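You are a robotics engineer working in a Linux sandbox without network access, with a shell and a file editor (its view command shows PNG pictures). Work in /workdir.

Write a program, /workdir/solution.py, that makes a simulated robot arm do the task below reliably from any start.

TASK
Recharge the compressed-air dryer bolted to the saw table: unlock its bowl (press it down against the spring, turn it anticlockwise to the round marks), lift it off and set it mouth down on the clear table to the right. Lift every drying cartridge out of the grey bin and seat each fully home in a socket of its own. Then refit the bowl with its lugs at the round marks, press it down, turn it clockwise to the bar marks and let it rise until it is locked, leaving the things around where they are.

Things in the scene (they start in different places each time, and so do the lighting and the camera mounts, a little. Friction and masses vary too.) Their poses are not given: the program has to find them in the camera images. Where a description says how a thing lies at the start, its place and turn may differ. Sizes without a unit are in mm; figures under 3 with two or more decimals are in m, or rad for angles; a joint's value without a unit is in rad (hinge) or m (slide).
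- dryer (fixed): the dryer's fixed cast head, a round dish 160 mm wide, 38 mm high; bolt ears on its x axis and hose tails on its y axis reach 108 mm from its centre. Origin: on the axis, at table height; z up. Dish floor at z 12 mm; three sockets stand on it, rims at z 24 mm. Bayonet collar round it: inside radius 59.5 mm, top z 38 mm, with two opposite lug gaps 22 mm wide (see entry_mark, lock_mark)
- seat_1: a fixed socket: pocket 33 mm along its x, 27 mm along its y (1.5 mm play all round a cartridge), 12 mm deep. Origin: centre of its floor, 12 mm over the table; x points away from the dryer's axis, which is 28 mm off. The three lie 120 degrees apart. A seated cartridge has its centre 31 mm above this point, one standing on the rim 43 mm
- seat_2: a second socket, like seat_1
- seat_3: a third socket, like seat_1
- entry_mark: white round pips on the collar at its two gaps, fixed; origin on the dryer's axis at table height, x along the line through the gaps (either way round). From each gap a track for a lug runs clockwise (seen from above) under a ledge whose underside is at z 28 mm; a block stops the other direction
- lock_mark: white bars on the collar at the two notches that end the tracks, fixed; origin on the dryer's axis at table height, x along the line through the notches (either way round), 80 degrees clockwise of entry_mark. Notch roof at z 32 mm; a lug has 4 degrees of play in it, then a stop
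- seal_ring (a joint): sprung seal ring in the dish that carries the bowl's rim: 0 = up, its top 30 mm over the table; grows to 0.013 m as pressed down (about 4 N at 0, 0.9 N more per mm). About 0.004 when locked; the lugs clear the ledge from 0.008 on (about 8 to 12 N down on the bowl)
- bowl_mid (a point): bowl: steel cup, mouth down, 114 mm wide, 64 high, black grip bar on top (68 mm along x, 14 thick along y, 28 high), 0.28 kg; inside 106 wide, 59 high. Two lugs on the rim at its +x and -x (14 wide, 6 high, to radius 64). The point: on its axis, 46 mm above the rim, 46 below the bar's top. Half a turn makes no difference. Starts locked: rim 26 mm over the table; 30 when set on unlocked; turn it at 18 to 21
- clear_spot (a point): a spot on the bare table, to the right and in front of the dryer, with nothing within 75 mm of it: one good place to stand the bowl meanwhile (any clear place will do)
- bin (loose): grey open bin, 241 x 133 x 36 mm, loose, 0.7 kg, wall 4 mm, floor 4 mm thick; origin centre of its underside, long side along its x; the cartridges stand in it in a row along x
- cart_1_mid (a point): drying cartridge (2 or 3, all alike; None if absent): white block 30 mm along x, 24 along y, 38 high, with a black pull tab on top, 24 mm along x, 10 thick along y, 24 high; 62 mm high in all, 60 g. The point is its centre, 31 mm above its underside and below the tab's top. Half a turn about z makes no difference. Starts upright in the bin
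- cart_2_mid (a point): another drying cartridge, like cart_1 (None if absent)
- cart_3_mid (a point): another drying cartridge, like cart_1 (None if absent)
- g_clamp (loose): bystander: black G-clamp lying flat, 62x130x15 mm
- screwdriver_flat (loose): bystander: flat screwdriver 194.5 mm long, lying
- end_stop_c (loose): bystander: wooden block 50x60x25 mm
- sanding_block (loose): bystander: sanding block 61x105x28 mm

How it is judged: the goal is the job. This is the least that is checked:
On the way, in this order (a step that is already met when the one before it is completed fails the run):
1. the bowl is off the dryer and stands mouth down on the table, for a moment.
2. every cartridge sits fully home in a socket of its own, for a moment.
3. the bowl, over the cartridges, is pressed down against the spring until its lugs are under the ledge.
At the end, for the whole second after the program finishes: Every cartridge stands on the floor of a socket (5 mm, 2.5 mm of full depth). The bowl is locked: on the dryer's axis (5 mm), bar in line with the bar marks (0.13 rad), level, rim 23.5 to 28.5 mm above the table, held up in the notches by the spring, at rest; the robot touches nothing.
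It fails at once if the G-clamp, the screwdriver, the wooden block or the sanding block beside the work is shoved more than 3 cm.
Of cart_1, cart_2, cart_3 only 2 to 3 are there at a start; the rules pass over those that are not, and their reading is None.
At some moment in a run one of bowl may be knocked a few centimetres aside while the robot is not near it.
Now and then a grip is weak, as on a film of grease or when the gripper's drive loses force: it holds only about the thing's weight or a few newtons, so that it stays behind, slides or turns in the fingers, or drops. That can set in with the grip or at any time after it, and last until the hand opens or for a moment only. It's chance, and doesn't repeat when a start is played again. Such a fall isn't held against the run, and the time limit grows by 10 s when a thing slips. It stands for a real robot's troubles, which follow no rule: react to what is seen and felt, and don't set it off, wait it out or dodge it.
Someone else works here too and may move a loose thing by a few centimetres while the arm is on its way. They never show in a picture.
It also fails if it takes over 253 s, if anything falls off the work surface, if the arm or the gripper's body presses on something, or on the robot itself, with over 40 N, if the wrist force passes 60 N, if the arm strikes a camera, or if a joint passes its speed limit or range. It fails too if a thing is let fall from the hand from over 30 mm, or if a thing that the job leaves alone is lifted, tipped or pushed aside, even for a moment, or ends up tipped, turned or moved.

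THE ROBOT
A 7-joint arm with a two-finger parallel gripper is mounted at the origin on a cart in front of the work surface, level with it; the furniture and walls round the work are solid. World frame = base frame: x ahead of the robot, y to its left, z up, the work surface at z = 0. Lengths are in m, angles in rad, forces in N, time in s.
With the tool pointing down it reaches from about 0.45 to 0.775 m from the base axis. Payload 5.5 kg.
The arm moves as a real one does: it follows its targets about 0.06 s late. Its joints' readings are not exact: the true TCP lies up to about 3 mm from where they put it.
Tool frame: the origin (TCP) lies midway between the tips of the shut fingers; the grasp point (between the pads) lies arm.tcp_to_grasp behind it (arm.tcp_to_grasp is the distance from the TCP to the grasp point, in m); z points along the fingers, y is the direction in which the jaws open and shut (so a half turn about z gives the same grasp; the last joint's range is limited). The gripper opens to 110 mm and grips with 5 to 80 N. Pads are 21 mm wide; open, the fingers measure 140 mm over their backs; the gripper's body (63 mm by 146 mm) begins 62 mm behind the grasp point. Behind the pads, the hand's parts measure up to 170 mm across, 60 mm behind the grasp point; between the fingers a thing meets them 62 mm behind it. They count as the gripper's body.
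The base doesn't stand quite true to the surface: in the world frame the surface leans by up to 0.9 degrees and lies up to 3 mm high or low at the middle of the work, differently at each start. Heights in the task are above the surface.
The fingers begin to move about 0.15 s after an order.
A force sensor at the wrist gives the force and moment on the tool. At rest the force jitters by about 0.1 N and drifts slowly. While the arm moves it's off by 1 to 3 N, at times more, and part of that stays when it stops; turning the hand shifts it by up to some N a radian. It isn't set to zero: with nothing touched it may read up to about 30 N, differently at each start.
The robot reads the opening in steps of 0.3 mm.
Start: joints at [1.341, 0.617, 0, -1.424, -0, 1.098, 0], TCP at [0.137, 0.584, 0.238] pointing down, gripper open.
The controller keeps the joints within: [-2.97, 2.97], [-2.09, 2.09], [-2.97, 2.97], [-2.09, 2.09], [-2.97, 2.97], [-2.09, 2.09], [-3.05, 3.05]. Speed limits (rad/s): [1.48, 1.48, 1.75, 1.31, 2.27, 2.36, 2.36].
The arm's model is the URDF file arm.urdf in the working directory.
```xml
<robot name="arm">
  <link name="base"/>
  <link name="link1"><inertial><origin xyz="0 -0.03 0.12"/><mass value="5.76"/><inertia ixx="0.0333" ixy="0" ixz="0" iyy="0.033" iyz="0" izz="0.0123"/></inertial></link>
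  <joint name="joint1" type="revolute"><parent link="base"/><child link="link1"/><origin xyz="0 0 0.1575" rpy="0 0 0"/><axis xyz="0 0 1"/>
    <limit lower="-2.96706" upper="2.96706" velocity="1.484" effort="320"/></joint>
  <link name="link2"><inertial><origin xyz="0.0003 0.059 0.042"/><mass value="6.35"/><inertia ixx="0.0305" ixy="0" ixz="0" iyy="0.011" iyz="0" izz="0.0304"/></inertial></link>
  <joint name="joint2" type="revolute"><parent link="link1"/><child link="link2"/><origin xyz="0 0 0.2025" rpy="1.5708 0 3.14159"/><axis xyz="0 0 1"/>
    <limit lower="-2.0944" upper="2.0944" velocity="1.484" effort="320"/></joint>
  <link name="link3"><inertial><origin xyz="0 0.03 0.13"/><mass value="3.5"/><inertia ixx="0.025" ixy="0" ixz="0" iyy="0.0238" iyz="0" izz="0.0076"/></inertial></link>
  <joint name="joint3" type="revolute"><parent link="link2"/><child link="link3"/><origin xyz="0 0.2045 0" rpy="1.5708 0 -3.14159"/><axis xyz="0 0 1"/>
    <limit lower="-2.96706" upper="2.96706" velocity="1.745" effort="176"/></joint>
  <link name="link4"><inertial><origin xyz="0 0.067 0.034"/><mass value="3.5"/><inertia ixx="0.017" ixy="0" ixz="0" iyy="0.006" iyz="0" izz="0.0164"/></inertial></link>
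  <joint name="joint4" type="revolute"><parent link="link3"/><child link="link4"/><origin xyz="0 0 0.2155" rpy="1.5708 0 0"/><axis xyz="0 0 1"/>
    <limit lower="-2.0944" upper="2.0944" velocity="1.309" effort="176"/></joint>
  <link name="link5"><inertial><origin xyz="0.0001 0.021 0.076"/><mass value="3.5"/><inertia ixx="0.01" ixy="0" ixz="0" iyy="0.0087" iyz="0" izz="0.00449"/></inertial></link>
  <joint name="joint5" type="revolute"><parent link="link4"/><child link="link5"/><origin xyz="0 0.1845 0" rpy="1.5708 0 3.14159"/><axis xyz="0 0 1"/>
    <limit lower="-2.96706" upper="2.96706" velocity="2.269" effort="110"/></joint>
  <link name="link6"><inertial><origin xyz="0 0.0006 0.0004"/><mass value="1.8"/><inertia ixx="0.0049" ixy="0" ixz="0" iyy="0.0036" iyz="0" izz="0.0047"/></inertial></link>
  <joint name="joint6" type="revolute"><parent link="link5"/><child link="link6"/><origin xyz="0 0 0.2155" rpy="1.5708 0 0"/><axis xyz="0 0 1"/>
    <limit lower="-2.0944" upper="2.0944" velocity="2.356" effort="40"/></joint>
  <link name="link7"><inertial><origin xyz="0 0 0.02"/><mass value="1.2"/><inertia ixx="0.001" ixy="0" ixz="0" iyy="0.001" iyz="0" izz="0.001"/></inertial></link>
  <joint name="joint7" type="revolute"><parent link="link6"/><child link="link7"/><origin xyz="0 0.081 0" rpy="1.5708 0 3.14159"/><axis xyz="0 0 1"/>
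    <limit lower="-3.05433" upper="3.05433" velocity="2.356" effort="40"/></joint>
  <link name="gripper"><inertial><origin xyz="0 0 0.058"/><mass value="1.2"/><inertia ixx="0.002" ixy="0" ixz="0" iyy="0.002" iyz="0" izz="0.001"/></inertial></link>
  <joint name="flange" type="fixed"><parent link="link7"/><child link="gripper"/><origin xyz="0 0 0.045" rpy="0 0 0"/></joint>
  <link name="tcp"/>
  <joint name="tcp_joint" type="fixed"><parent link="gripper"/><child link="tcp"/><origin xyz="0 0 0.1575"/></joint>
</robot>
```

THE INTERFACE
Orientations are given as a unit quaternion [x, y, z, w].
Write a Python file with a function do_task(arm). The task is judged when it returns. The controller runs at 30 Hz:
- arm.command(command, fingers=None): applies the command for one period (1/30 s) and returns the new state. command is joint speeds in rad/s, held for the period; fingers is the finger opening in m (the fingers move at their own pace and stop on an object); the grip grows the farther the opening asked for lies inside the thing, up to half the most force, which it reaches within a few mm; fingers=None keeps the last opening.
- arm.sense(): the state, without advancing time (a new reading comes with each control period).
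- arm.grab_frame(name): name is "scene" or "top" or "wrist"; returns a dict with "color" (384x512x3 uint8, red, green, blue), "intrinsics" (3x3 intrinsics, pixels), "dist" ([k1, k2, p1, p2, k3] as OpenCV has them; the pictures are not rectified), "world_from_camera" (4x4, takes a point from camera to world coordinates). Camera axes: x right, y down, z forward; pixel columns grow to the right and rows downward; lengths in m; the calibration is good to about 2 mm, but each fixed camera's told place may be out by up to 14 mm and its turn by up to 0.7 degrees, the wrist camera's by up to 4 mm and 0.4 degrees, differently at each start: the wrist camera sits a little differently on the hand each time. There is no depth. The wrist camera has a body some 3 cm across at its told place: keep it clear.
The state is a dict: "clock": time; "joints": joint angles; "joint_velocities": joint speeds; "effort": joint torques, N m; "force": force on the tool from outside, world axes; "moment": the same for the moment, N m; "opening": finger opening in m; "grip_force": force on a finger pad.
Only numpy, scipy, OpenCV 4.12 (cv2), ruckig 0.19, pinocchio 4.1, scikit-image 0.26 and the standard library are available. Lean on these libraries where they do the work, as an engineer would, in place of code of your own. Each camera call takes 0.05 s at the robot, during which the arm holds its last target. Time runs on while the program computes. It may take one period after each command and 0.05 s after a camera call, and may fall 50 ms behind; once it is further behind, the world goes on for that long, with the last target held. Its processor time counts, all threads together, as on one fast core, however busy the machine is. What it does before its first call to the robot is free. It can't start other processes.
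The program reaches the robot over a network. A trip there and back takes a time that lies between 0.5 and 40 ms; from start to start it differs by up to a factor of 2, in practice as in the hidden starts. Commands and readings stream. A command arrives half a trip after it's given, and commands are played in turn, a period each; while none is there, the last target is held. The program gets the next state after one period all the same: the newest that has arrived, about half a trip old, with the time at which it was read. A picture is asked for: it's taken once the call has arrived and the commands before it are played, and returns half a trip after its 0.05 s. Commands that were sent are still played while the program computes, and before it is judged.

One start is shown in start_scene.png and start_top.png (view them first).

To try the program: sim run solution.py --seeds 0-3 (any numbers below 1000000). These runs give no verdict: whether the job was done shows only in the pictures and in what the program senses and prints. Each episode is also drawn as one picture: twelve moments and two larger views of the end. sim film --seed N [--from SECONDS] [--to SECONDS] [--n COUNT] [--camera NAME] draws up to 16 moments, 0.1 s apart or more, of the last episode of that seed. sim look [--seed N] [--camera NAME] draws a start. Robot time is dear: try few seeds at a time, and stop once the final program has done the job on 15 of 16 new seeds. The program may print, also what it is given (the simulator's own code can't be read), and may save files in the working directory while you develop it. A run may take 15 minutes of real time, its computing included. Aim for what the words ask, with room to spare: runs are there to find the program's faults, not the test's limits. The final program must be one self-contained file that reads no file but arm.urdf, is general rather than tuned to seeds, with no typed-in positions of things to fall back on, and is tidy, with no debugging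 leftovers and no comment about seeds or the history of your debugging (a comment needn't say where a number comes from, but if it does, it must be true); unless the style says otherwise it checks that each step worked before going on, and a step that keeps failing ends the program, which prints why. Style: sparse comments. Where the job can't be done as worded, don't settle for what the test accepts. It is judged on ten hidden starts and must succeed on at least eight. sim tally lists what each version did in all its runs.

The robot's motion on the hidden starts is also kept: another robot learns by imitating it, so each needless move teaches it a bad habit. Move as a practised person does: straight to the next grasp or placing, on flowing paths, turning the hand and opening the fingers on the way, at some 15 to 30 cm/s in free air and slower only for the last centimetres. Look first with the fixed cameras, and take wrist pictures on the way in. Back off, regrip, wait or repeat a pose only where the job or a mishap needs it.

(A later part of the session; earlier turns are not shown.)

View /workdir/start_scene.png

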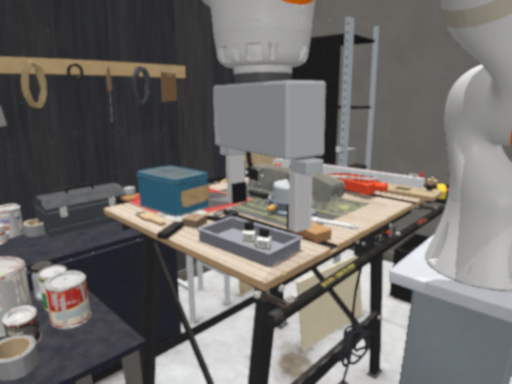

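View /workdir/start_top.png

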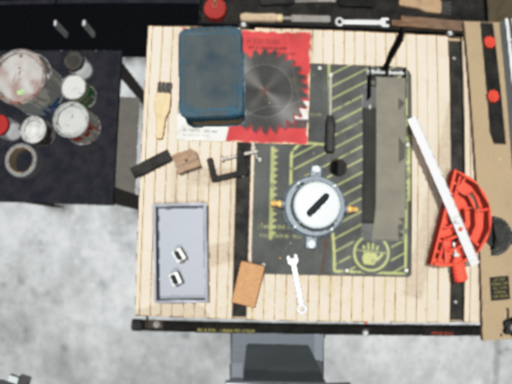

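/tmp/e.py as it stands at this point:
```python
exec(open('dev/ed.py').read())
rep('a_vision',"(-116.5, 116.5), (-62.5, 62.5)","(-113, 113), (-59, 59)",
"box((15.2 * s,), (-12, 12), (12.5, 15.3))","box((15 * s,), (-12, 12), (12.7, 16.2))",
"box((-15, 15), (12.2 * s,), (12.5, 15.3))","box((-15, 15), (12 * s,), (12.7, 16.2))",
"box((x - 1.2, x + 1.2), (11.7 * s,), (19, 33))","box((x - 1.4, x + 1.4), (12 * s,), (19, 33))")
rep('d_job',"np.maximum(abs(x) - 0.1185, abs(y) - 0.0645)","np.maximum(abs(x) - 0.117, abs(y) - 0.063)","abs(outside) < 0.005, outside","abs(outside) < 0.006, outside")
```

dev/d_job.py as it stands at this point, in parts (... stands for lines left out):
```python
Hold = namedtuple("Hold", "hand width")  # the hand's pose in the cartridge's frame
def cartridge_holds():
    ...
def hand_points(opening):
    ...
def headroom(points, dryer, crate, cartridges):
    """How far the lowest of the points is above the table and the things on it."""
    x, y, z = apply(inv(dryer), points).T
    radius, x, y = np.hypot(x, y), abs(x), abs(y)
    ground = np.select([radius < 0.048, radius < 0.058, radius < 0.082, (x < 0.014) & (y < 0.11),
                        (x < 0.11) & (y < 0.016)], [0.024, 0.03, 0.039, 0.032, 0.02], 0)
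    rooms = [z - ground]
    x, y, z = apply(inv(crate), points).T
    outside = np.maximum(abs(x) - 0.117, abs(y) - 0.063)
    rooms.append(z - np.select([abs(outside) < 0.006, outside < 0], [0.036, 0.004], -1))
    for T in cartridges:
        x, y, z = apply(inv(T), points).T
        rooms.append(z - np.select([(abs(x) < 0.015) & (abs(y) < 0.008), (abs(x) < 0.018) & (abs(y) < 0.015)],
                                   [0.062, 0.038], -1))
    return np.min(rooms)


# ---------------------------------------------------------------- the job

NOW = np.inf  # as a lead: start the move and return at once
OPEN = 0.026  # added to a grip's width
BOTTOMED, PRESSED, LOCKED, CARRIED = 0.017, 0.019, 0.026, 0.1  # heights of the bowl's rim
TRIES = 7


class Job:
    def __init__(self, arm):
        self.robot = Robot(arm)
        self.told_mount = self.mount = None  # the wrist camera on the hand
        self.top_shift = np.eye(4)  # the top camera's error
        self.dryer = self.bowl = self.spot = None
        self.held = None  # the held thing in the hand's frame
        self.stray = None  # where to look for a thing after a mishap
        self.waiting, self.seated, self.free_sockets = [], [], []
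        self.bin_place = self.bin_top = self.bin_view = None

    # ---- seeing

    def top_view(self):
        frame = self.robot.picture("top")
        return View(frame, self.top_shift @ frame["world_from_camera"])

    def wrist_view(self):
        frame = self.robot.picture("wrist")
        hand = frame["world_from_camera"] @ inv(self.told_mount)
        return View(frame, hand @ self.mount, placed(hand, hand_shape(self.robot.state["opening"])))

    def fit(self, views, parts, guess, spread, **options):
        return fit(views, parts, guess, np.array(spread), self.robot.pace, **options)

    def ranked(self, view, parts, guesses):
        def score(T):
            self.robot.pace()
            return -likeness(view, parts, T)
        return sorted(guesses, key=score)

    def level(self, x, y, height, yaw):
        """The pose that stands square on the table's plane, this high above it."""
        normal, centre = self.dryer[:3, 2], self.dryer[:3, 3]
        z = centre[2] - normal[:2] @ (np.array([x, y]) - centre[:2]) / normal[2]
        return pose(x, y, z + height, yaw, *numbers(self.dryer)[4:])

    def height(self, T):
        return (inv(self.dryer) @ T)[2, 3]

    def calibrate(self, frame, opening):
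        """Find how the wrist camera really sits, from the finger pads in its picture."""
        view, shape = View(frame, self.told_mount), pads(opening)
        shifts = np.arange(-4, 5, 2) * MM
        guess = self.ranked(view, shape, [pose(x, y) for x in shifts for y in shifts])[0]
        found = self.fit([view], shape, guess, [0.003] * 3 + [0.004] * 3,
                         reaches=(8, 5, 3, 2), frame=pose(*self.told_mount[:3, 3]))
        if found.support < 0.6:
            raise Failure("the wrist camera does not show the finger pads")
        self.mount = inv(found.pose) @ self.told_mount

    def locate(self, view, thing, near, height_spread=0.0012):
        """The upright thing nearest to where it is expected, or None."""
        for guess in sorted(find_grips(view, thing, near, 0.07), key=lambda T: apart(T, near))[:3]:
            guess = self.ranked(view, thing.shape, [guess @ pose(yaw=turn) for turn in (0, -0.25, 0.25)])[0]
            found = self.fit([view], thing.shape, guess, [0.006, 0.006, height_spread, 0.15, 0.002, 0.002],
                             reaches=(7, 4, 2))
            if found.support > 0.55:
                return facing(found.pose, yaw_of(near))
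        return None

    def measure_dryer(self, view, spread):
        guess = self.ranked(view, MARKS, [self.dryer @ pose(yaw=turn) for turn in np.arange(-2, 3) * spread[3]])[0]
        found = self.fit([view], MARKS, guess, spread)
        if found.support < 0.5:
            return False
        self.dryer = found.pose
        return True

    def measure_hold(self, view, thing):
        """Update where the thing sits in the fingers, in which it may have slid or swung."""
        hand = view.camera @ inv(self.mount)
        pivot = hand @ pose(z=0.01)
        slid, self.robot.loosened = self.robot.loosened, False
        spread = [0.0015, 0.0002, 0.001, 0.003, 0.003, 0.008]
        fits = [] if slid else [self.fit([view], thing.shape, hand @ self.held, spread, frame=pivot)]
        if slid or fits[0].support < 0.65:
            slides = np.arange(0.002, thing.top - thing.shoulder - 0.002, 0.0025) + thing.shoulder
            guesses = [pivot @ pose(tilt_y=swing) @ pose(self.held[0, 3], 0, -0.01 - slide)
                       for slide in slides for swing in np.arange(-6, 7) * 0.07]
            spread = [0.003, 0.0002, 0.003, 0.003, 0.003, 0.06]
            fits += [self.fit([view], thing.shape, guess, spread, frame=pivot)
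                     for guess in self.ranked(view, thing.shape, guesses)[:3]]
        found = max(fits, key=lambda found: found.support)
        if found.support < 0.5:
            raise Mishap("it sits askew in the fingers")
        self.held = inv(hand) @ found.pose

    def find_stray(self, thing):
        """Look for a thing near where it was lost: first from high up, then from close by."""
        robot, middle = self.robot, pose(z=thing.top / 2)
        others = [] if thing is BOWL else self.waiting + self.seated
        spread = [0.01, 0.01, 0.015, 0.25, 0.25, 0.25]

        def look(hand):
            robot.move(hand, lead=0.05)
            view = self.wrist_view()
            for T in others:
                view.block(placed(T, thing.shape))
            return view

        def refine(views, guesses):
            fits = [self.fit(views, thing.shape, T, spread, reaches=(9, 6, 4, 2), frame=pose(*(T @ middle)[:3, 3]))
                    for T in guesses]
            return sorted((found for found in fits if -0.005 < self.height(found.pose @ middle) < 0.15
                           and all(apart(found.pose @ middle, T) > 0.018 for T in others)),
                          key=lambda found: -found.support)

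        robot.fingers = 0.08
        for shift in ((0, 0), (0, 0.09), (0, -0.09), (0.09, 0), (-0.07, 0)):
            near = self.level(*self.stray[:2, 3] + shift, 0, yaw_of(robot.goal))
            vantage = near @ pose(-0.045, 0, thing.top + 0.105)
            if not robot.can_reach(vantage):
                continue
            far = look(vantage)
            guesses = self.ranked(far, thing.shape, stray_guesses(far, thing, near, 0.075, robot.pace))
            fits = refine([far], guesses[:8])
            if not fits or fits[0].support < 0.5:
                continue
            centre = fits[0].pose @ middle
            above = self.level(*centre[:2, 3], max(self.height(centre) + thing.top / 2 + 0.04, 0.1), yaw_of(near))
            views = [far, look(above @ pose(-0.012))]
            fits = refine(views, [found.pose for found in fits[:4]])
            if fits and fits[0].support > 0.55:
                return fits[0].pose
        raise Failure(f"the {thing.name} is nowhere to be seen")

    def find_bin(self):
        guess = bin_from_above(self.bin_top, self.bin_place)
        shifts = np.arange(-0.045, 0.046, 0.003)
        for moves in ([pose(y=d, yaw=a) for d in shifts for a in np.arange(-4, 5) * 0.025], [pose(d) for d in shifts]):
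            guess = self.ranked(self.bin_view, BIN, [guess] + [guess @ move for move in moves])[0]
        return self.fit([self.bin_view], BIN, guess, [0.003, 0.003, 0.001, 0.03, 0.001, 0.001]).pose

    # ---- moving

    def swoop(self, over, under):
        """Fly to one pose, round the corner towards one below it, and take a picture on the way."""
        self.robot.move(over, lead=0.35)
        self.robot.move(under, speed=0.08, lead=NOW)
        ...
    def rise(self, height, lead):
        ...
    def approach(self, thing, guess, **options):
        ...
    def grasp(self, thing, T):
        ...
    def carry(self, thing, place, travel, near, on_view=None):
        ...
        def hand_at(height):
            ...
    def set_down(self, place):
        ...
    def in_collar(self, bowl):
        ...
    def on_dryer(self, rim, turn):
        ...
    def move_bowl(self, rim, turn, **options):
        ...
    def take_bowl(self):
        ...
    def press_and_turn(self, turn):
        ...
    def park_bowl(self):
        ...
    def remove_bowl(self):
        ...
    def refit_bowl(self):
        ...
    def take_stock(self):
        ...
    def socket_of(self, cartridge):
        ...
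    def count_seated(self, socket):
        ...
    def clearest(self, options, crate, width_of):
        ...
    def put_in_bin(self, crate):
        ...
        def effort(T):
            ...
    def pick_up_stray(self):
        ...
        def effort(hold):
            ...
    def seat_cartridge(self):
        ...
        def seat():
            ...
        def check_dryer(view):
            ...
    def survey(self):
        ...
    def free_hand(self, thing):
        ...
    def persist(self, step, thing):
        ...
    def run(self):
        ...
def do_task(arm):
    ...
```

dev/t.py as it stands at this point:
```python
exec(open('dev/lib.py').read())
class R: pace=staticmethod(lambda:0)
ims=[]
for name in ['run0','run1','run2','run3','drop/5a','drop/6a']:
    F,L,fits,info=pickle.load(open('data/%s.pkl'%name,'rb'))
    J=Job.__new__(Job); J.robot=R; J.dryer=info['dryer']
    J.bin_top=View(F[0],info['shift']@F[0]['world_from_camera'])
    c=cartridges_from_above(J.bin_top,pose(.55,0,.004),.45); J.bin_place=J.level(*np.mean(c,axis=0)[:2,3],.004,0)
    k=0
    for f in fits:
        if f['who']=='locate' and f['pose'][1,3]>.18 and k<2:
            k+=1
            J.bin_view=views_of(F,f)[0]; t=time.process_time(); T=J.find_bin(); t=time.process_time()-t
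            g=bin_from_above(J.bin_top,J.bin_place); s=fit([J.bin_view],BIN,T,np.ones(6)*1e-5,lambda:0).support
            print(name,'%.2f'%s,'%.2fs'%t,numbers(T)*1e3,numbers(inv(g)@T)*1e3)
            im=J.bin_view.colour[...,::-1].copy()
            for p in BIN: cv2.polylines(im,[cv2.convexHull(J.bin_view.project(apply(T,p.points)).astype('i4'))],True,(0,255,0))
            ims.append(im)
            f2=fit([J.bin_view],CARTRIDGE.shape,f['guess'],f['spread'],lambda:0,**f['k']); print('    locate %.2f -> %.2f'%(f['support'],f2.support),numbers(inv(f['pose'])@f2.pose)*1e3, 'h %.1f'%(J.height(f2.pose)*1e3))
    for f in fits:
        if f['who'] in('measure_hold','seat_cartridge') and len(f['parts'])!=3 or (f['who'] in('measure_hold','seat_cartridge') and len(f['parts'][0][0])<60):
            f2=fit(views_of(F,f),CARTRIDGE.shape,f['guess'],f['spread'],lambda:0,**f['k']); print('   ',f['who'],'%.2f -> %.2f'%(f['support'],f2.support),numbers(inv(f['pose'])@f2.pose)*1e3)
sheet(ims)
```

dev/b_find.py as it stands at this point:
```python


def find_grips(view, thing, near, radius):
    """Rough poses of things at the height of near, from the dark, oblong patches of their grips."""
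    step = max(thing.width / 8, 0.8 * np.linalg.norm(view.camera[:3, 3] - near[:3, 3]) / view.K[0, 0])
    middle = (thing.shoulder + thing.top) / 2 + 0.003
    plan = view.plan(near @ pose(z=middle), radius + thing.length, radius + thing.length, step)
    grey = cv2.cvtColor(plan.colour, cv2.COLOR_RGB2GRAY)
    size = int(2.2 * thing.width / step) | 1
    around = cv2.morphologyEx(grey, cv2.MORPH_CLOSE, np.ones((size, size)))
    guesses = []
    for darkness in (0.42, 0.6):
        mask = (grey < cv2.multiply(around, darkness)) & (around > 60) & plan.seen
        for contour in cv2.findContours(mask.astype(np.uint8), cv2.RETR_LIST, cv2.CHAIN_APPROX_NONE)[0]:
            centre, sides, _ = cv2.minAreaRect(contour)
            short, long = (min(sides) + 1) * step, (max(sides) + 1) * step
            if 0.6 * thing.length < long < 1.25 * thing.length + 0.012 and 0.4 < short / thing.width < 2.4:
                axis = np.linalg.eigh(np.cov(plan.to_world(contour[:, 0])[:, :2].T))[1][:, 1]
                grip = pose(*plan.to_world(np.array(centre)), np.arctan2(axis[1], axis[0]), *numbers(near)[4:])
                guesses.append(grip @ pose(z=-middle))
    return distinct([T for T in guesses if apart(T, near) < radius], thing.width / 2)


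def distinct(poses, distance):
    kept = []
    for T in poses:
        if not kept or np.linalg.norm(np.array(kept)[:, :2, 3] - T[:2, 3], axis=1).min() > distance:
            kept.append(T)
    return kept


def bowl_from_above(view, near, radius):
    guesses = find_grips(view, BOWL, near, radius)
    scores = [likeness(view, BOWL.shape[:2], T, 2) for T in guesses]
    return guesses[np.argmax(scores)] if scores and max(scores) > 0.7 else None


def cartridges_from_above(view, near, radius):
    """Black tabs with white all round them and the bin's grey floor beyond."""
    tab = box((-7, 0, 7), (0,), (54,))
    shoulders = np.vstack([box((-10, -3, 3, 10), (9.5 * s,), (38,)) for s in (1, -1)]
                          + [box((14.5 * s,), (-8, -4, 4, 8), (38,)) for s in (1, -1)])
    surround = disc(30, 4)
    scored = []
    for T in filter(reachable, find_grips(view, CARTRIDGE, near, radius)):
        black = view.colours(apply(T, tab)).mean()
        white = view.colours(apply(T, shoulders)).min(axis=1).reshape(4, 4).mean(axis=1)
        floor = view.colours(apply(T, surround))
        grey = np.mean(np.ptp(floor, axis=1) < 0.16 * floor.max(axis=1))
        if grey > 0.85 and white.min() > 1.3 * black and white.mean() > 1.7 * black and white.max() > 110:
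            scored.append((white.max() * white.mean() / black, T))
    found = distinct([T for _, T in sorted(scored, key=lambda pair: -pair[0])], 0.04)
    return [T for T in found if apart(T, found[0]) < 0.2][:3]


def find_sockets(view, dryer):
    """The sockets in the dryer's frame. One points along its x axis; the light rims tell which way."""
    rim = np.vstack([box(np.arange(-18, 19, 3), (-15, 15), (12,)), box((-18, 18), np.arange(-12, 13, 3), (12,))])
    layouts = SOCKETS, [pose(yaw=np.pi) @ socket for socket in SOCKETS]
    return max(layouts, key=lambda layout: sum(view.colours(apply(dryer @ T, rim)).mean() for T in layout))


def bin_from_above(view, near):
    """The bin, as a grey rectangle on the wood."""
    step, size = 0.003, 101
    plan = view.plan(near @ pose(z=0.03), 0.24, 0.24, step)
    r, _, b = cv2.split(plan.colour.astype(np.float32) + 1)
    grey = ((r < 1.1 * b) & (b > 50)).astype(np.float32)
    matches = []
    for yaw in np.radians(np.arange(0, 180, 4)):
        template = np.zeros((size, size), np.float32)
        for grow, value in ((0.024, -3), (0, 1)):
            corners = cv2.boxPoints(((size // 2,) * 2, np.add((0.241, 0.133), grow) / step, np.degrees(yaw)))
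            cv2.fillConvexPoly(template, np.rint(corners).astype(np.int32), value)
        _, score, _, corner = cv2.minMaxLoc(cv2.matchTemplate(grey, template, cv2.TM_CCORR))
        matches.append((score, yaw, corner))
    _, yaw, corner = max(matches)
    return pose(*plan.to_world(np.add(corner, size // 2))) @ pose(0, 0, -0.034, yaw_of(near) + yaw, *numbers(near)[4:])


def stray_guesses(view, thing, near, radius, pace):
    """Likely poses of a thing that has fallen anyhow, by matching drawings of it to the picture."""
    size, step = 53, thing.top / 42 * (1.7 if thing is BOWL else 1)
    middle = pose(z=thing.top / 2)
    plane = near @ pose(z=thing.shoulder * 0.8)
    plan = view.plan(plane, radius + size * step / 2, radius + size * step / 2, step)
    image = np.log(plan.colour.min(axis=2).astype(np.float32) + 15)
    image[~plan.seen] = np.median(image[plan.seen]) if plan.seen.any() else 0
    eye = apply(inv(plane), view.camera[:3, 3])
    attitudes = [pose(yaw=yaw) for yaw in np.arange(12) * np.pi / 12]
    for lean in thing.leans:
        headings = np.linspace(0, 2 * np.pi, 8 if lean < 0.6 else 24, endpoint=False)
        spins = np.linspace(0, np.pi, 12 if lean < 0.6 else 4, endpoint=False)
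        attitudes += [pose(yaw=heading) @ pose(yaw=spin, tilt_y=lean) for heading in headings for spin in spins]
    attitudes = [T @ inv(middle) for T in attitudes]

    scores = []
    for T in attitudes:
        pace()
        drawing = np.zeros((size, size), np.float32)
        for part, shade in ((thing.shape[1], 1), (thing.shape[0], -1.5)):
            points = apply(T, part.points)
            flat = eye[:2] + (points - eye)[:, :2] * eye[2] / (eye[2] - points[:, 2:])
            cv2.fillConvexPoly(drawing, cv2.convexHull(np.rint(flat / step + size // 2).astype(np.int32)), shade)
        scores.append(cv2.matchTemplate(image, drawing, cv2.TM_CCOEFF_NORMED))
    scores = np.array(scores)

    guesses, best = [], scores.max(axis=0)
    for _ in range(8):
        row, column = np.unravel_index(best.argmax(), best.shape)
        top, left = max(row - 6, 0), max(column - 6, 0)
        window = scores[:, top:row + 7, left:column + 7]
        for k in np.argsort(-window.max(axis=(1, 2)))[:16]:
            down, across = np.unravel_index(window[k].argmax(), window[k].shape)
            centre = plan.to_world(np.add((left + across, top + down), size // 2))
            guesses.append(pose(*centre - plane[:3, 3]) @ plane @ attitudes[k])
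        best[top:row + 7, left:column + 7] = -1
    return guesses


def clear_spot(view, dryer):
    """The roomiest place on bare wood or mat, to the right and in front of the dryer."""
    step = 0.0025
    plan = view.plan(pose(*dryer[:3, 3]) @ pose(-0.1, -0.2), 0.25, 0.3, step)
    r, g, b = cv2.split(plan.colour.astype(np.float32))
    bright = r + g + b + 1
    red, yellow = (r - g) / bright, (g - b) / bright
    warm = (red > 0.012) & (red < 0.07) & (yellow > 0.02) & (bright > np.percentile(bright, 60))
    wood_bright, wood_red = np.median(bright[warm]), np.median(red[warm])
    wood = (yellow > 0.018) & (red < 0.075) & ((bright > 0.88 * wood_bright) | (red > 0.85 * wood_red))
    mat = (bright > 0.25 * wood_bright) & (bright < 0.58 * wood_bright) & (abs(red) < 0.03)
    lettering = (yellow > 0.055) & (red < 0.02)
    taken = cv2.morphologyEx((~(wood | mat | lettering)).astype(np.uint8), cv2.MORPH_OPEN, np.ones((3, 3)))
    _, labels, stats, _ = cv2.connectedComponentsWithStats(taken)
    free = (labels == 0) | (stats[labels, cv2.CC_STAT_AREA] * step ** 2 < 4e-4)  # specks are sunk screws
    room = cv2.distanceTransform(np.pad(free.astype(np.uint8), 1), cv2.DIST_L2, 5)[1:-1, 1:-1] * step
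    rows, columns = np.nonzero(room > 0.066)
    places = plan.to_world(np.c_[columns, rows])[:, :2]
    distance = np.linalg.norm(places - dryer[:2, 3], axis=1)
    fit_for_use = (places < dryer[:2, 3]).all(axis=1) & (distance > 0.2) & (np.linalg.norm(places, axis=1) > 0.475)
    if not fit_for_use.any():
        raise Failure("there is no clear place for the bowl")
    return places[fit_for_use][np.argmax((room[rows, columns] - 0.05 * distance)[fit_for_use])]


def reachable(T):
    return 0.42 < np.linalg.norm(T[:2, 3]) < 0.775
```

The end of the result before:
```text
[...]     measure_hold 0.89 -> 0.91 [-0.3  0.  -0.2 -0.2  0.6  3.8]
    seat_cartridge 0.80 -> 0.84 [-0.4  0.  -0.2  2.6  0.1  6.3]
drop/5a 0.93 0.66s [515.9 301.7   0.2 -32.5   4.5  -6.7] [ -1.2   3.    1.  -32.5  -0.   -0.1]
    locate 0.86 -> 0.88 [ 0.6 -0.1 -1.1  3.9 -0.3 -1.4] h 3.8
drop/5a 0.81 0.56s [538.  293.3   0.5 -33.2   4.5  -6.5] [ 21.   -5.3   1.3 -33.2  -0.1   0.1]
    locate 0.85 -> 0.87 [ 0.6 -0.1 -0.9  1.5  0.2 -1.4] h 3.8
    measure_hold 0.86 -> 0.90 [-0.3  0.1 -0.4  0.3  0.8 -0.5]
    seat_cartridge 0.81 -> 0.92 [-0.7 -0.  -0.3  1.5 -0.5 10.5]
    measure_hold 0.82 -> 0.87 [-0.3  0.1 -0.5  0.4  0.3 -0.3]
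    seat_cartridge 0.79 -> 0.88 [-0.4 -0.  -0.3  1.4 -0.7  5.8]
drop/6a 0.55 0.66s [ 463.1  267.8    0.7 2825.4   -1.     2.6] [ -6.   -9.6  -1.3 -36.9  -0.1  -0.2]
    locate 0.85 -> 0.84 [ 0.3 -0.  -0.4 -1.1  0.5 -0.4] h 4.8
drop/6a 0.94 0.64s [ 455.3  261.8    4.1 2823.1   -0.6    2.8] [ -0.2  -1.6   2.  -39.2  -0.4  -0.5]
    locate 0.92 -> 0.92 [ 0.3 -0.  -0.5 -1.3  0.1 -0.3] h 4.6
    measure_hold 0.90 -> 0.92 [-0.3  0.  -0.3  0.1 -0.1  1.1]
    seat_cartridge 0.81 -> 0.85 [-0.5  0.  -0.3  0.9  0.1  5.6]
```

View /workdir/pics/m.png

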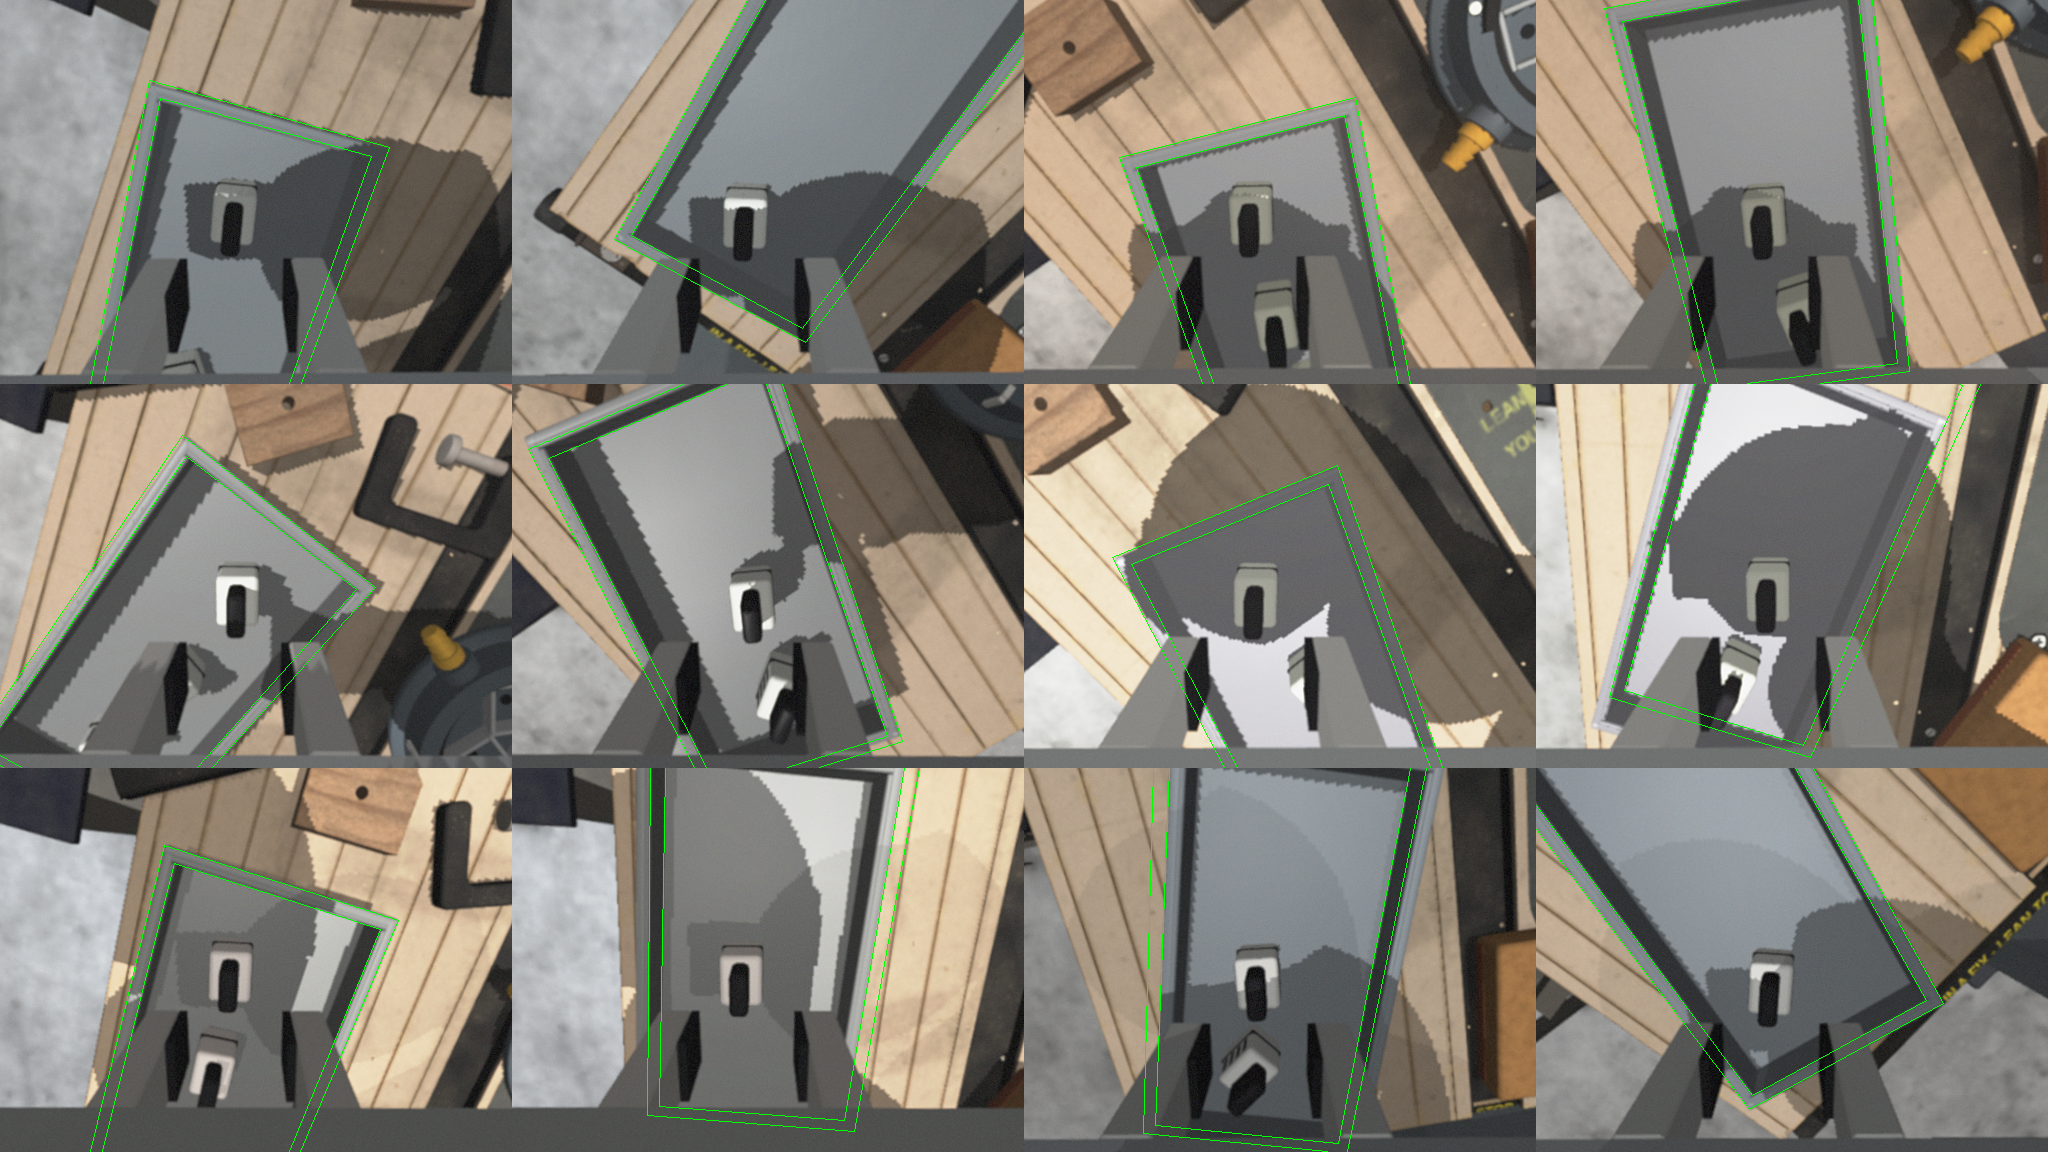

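```bash
cd /workdir; cat > /tmp/e.py <<'E'
exec(open('dev/ed.py').read())
s=open('dev/d_job.py').read()
a=s.index("    def find_bin(self):"); b=s.index("    # ---- moving")
s=s[:a]+'''    def find_bin(self):
        """The bin's pose, from the latest pictures of it by the top and the wrist camera."""
        crate = bin_from_above(self.bin_top, self.bin_place)
        for view, reaches in ((self.bin_top, (3, 2)), (self.bin_view, (7, 4, 2))):
            crate = self.fit([view], BIN, crate, [0.003, 0.003, 0.0005, 0.02, 0.001, 0.001], reaches=reaches).pose
        return crate

'''+s[b:]
open('dev/d_job.py','w').write(s)
E
python3 /tmp/e.py; python3 dev/t.py | grep -E '^(run|drop)'
cat > dev/t2.py <<'E'
exec(open('dev/lib.py').read())
ims=[]
for name,idx in (('5a',(6,7,9,11,13,15)),('6a',(6,8,10,16,18))):
    F,L,fits,info=pickle.load(open('data/drop/%s.pkl'%name,'rb'))
    for i in idx:
        f=[f for f in fits if f['views'][0][0]==i and len(f['views'])==1][0]
        far=views_of(F,f)[0]; hand=far.camera@inv(info['mount']); near=hand@pose(.045,0,-.167)
        t=time.process_time(); G=stray_guesses(far,CARTRIDGE,near,.075,lambda:0); t1=time.process_time()
        G=sorted(G,key=lambda T:-likeness(far,CARTRIDGE.shape,T)); t2=time.process_time()
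        rs=[fit([far],CARTRIDGE.shape,T,np.array([0.01, 0.01, 0.015, 0.25, 0.25, 0.25]),lambda:0,reaches=(9,6,4,2),frame=pose(*(T@pose(z=.031))[:3,3])) for T in G[:8]]
        r=max(rs,key=lambda r:r.support); print(name,i,'%.1f %.1f %.1f'%(t1-t,t2-t1,time.process_time()-t2),['%.2f'%r.support for r in rs],numbers(r.pose@pose(z=.031))*1e3)
        ims.append(draw(far,CARTRIDGE.shape,r.pose,label='%s %d %.2f'%(name,i,r.support),pad=60))
sheet(ims)
E
python3 dev/t2.py
```

View /workdir/pics/m.png

```text
run0 0.85 0.29s [470.5 292.    3.1 119.1   7.2  -1.8] [ -1.8  -0.3  -0.7 -20.5   0.   -0. ]
run0 0.88 0.30s [469.2 291.2   3.4 117.1   7.4  -2.2] [ -3.2  -0.8  -0.4 -22.5   0.1  -0.4]
run1 0.97 0.25s [ 497.4  266.6    0.3 2789.    -3.2    7.8] [-1.5 -2.7 -0.1 -3.5 -0.1 -0.2]
run1 0.98 0.28s [ 496.9  266.5    0.4 2788.8   -3.4    7.5] [-1.1 -2.5 -0.  -3.7 -0.1  0.2]
run2 0.77 0.26s [ 527.4  286.2    0.3 2868.2    5.4   -7. ] [-0.9  1.5  0.7  5.8  0.   0.1]
run2 0.60 0.27s [ 523.9  287.4   -1.3 2871.9    5.6   -6.5] [ 2.8  1.4 -0.9  9.5 -0.  -0.4]
run3 0.65 0.28s [ 484.8  269.4   -4.7 2859.1    5.5  -20. ] [-0.8 -3.6 -0.7 -3.2  0.2 -0.2]
run3 0.88 0.27s [ 484.2  269.    -4.7 2861.4    5.7  -20. ] [-0.4 -3.1 -0.8 -1.   0.1 -0.2]
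drop/5a 0.92 0.29s [515.9 301.7  -0.  -32.    4.2  -7. ] [ -1.1   3.    0.8 -32.   -0.4  -0.3]
drop/5a 0.96 0.27s [516.7 301.5   0.6 -33.8   4.3  -6.9] [ -0.4   2.9   1.4 -33.8  -0.3  -0.2]
drop/6a 0.32 0.27s [ 452.8  260.7    2.4 2848.1   -1.2    2.3] [  2.    0.1   0.3 -14.2   0.    0.2]
drop/6a 0.28 0.33s [ 451.   259.     2.2 2886.9   -1.2    2.3] [ 3.2  2.2  0.1 24.6  0.1  0.2]
5a 6 0.4 0.4 0.5 ['0.28', '0.28', '0.28', '0.28', '0.29', '0.31', '0.38', '0.38'] [  594.3    25.4    41.  -1672.2 -1658.   -406.8]
5a 7 0.4 0.4 0.4 ['0.30', '0.20', '0.21', '0.22', '0.35', '0.23', '0.26', '0.21'] [  622.    144.8    39.6 -1331.2  2139.8    28.8]
5a 9 0.3 0.4 0.4 ['0.58', '0.60', '0.58', '0.58', '0.61', '0.60', '0.56', '0.39'] [ 589.7   61.1   36.5  246.9 1849.6  608.7]
5a 11 0.3 0.5 0.4 ['0.84', '0.85', '0.85', '0.85', '0.85', '0.85', '0.85', '0.85'] [  443.5   288.2    16.8 -2569.2 -1392.4  -883.7]
5a 13 0.3 0.4 0.4 ['0.82', '0.82', '0.50', '0.50', '0.52', '0.46', '0.46', '0.52'] [  445.    286.     18.6 -2567.  -1365.2  -896.2]
5a 15 0.3 0.5 0.3 ['0.42', '0.36', '0.38', '0.27', '0.21', '0.42', '0.31', '0.29'] [ 443.8  283.    29.4  565.8 -228.7  380.8]
6a 6 0.4 0.5 0.4 ['0.82', '0.74', '0.39', '0.50', '0.82', '0.72', '0.72', '0.83'] [ 457.8   76.2   15.2 -413.9 1466.5 -641.4]
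6a 8 0.3 0.5 0.4 ['0.85', '0.85', '0.86', '0.86', '0.81', '0.81', '0.58', '0.51'] [ 498.   251.5   22.8  183.9 1637.2  366.1]
6a 10 0.3 0.4 0.2 ['0.81', '0.82', '0.96', '0.96', '0.96', '0.97', '0.97', '0.97'] [462.9 264.8  33.  757.2  -7.   -8. ]
6a 16 0.3 0.3 0.3 ['0.48', '0.46', '0.46', '0.33', '0.33', '0.44', '0.39', '0.39'] [  451.4   107.     26.1 -2616.7 -1688.     36.4]
6a 18 0.3 0.4 0.3 ['0.89', '0.83', '0.50', '0.50', '0.53', '0.53', '0.57', '0.54'] [  373.4   293.2    16.5 -2916.4 -1505.4  -370.1]
```

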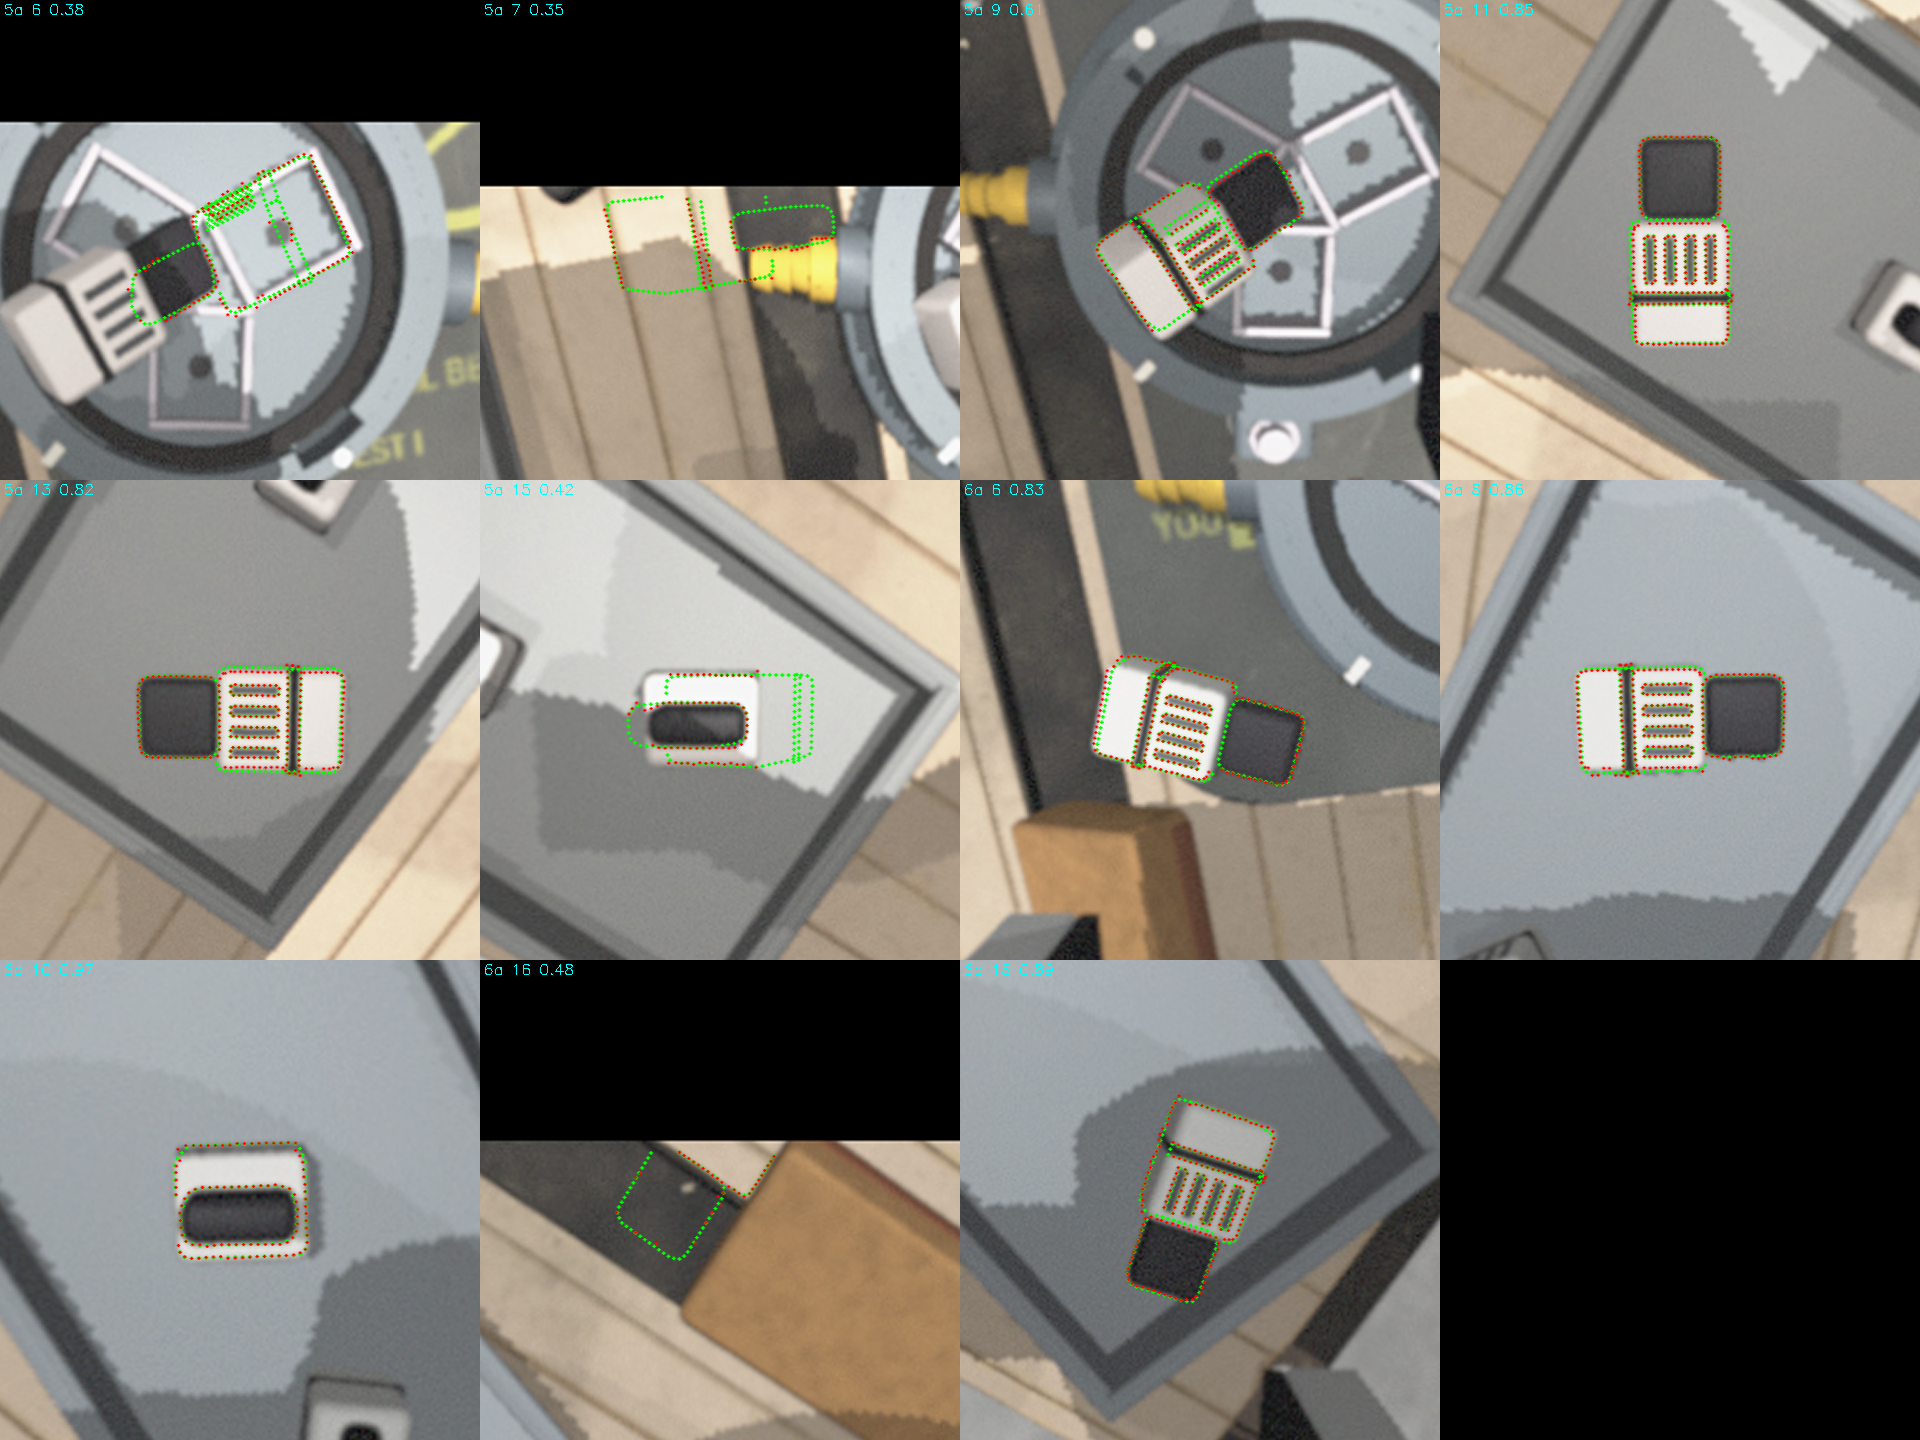

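```bash
cd /workdir; cat > /tmp/e.py <<'E'
exec(open('dev/ed.py').read())
rep('d_job','''        crate = bin_from_above(self.bin_top, self.bin_place)
        for view, reaches in ((self.bin_top, (3, 2)), (self.bin_view, (7, 4, 2))):
            crate = self.fit([view], BIN, crate, [0.003, 0.003, 0.0005, 0.02, 0.001, 0.001], reaches=reaches).pose
        return crate
''','''        rough = bin_from_above(self.bin_top, self.bin_place)
        guesses = [rough @ pose(x * MM, y * MM, 0, turn * 0.008) for x, y, turn in itertools.product((-3, 0, 3), repeat=3)]
        guess = self.ranked(self.bin_view, BIN, guesses)[0]
        return self.fit([self.bin_view], BIN, guess, [0.003, 0.003, 0.0005, 0.02, 0.001, 0.001]).pose
''')
rep('b_find' if 'def bin_from_above' in open('dev/b_find.py').read() else 'a_vision',"np.arange(0, 180, 4)","np.arange(0, 180, 2)")
E
python3 /tmp/e.py; python3 dev/t.py | grep -E '^(run|drop)'; grep -n "^def " dev/b_find.py
```

```text
run0 0.72 0.46s [472.  292.2   2.9 118.7   7.1  -1.6] [-0.3 -0.2 -0.9 14.   0.   0.2]
run0 0.88 0.45s [469.3 291.2   3.5 117.2   7.3  -2.1] [-3.1 -0.9 -0.4 12.5  0.2 -0.3]
run1 0.97 0.59s [ 497.3  266.6    0.3 2789.1   -3.4    7.7] [-1.5 -2.7 -0.2 -3.4 -0.1 -0. ]
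run1 0.98 0.56s [ 496.9  266.5    0.4 2788.9   -3.5    7.5] [-1.1 -2.5 -0.1 -3.6 -0.   0.2]
run2 0.76 0.66s [ 527.4  286.3    0.2 2867.9    5.3   -7. ] [-0.9  1.5  0.6  5.6  0.1  0.2]
run2 0.76 0.46s [ 527.7  285.4    0.3 2863.1    5.4   -6.9] [-1.3  2.2  0.8  0.8 -0.   0. ]
run3 0.67 0.61s [ 484.8  269.4   -4.7 2859.1    5.5  -20.1] [-0.8 -3.6 -0.8 -3.2  0.2 -0.1]
run3 0.88 0.63s [ 484.2  269.    -4.7 2861.3    5.7  -20.2] [-0.4 -3.1 -0.8 -1.1 -0.  -0.1]
drop/5a 0.69 0.38s [ 515.7  294.1   -0.4 3111.4    4.6   -6.8] [ 1.3  1.6  0.5  4.7 -0.   0.1]
drop/5a 0.82 0.37s [ 519.7  293.9    0.3 3108.8    4.4   -6.8] [-2.7  1.7  1.2  2.1  0.1  0.1]
drop/6a 0.95 0.44s [ 451.6  263.     3.3 2824.5   -1.1    2.5] [ 3.8 -1.6  1.2 -2.9  0.  -0. ]
drop/6a 0.94 0.47s [ 455.2  261.9    3.9 2823.9   -0.4    2.7] [ 0.  -1.7  1.8 -3.5 -0.6 -0.5]
3:def find_grips(view, thing, near, radius):
24:def distinct(poses, distance):
32:def bowl_from_above(view, near, radius):
38:def cartridges_from_above(view, near, radius):
56:def find_sockets(view, dryer):
63:def bin_from_above(view, near):
81:def stray_guesses(view, thing, near, radius, pace):
121:def clear_spot(view, dryer):
146:def reachable(T):
```

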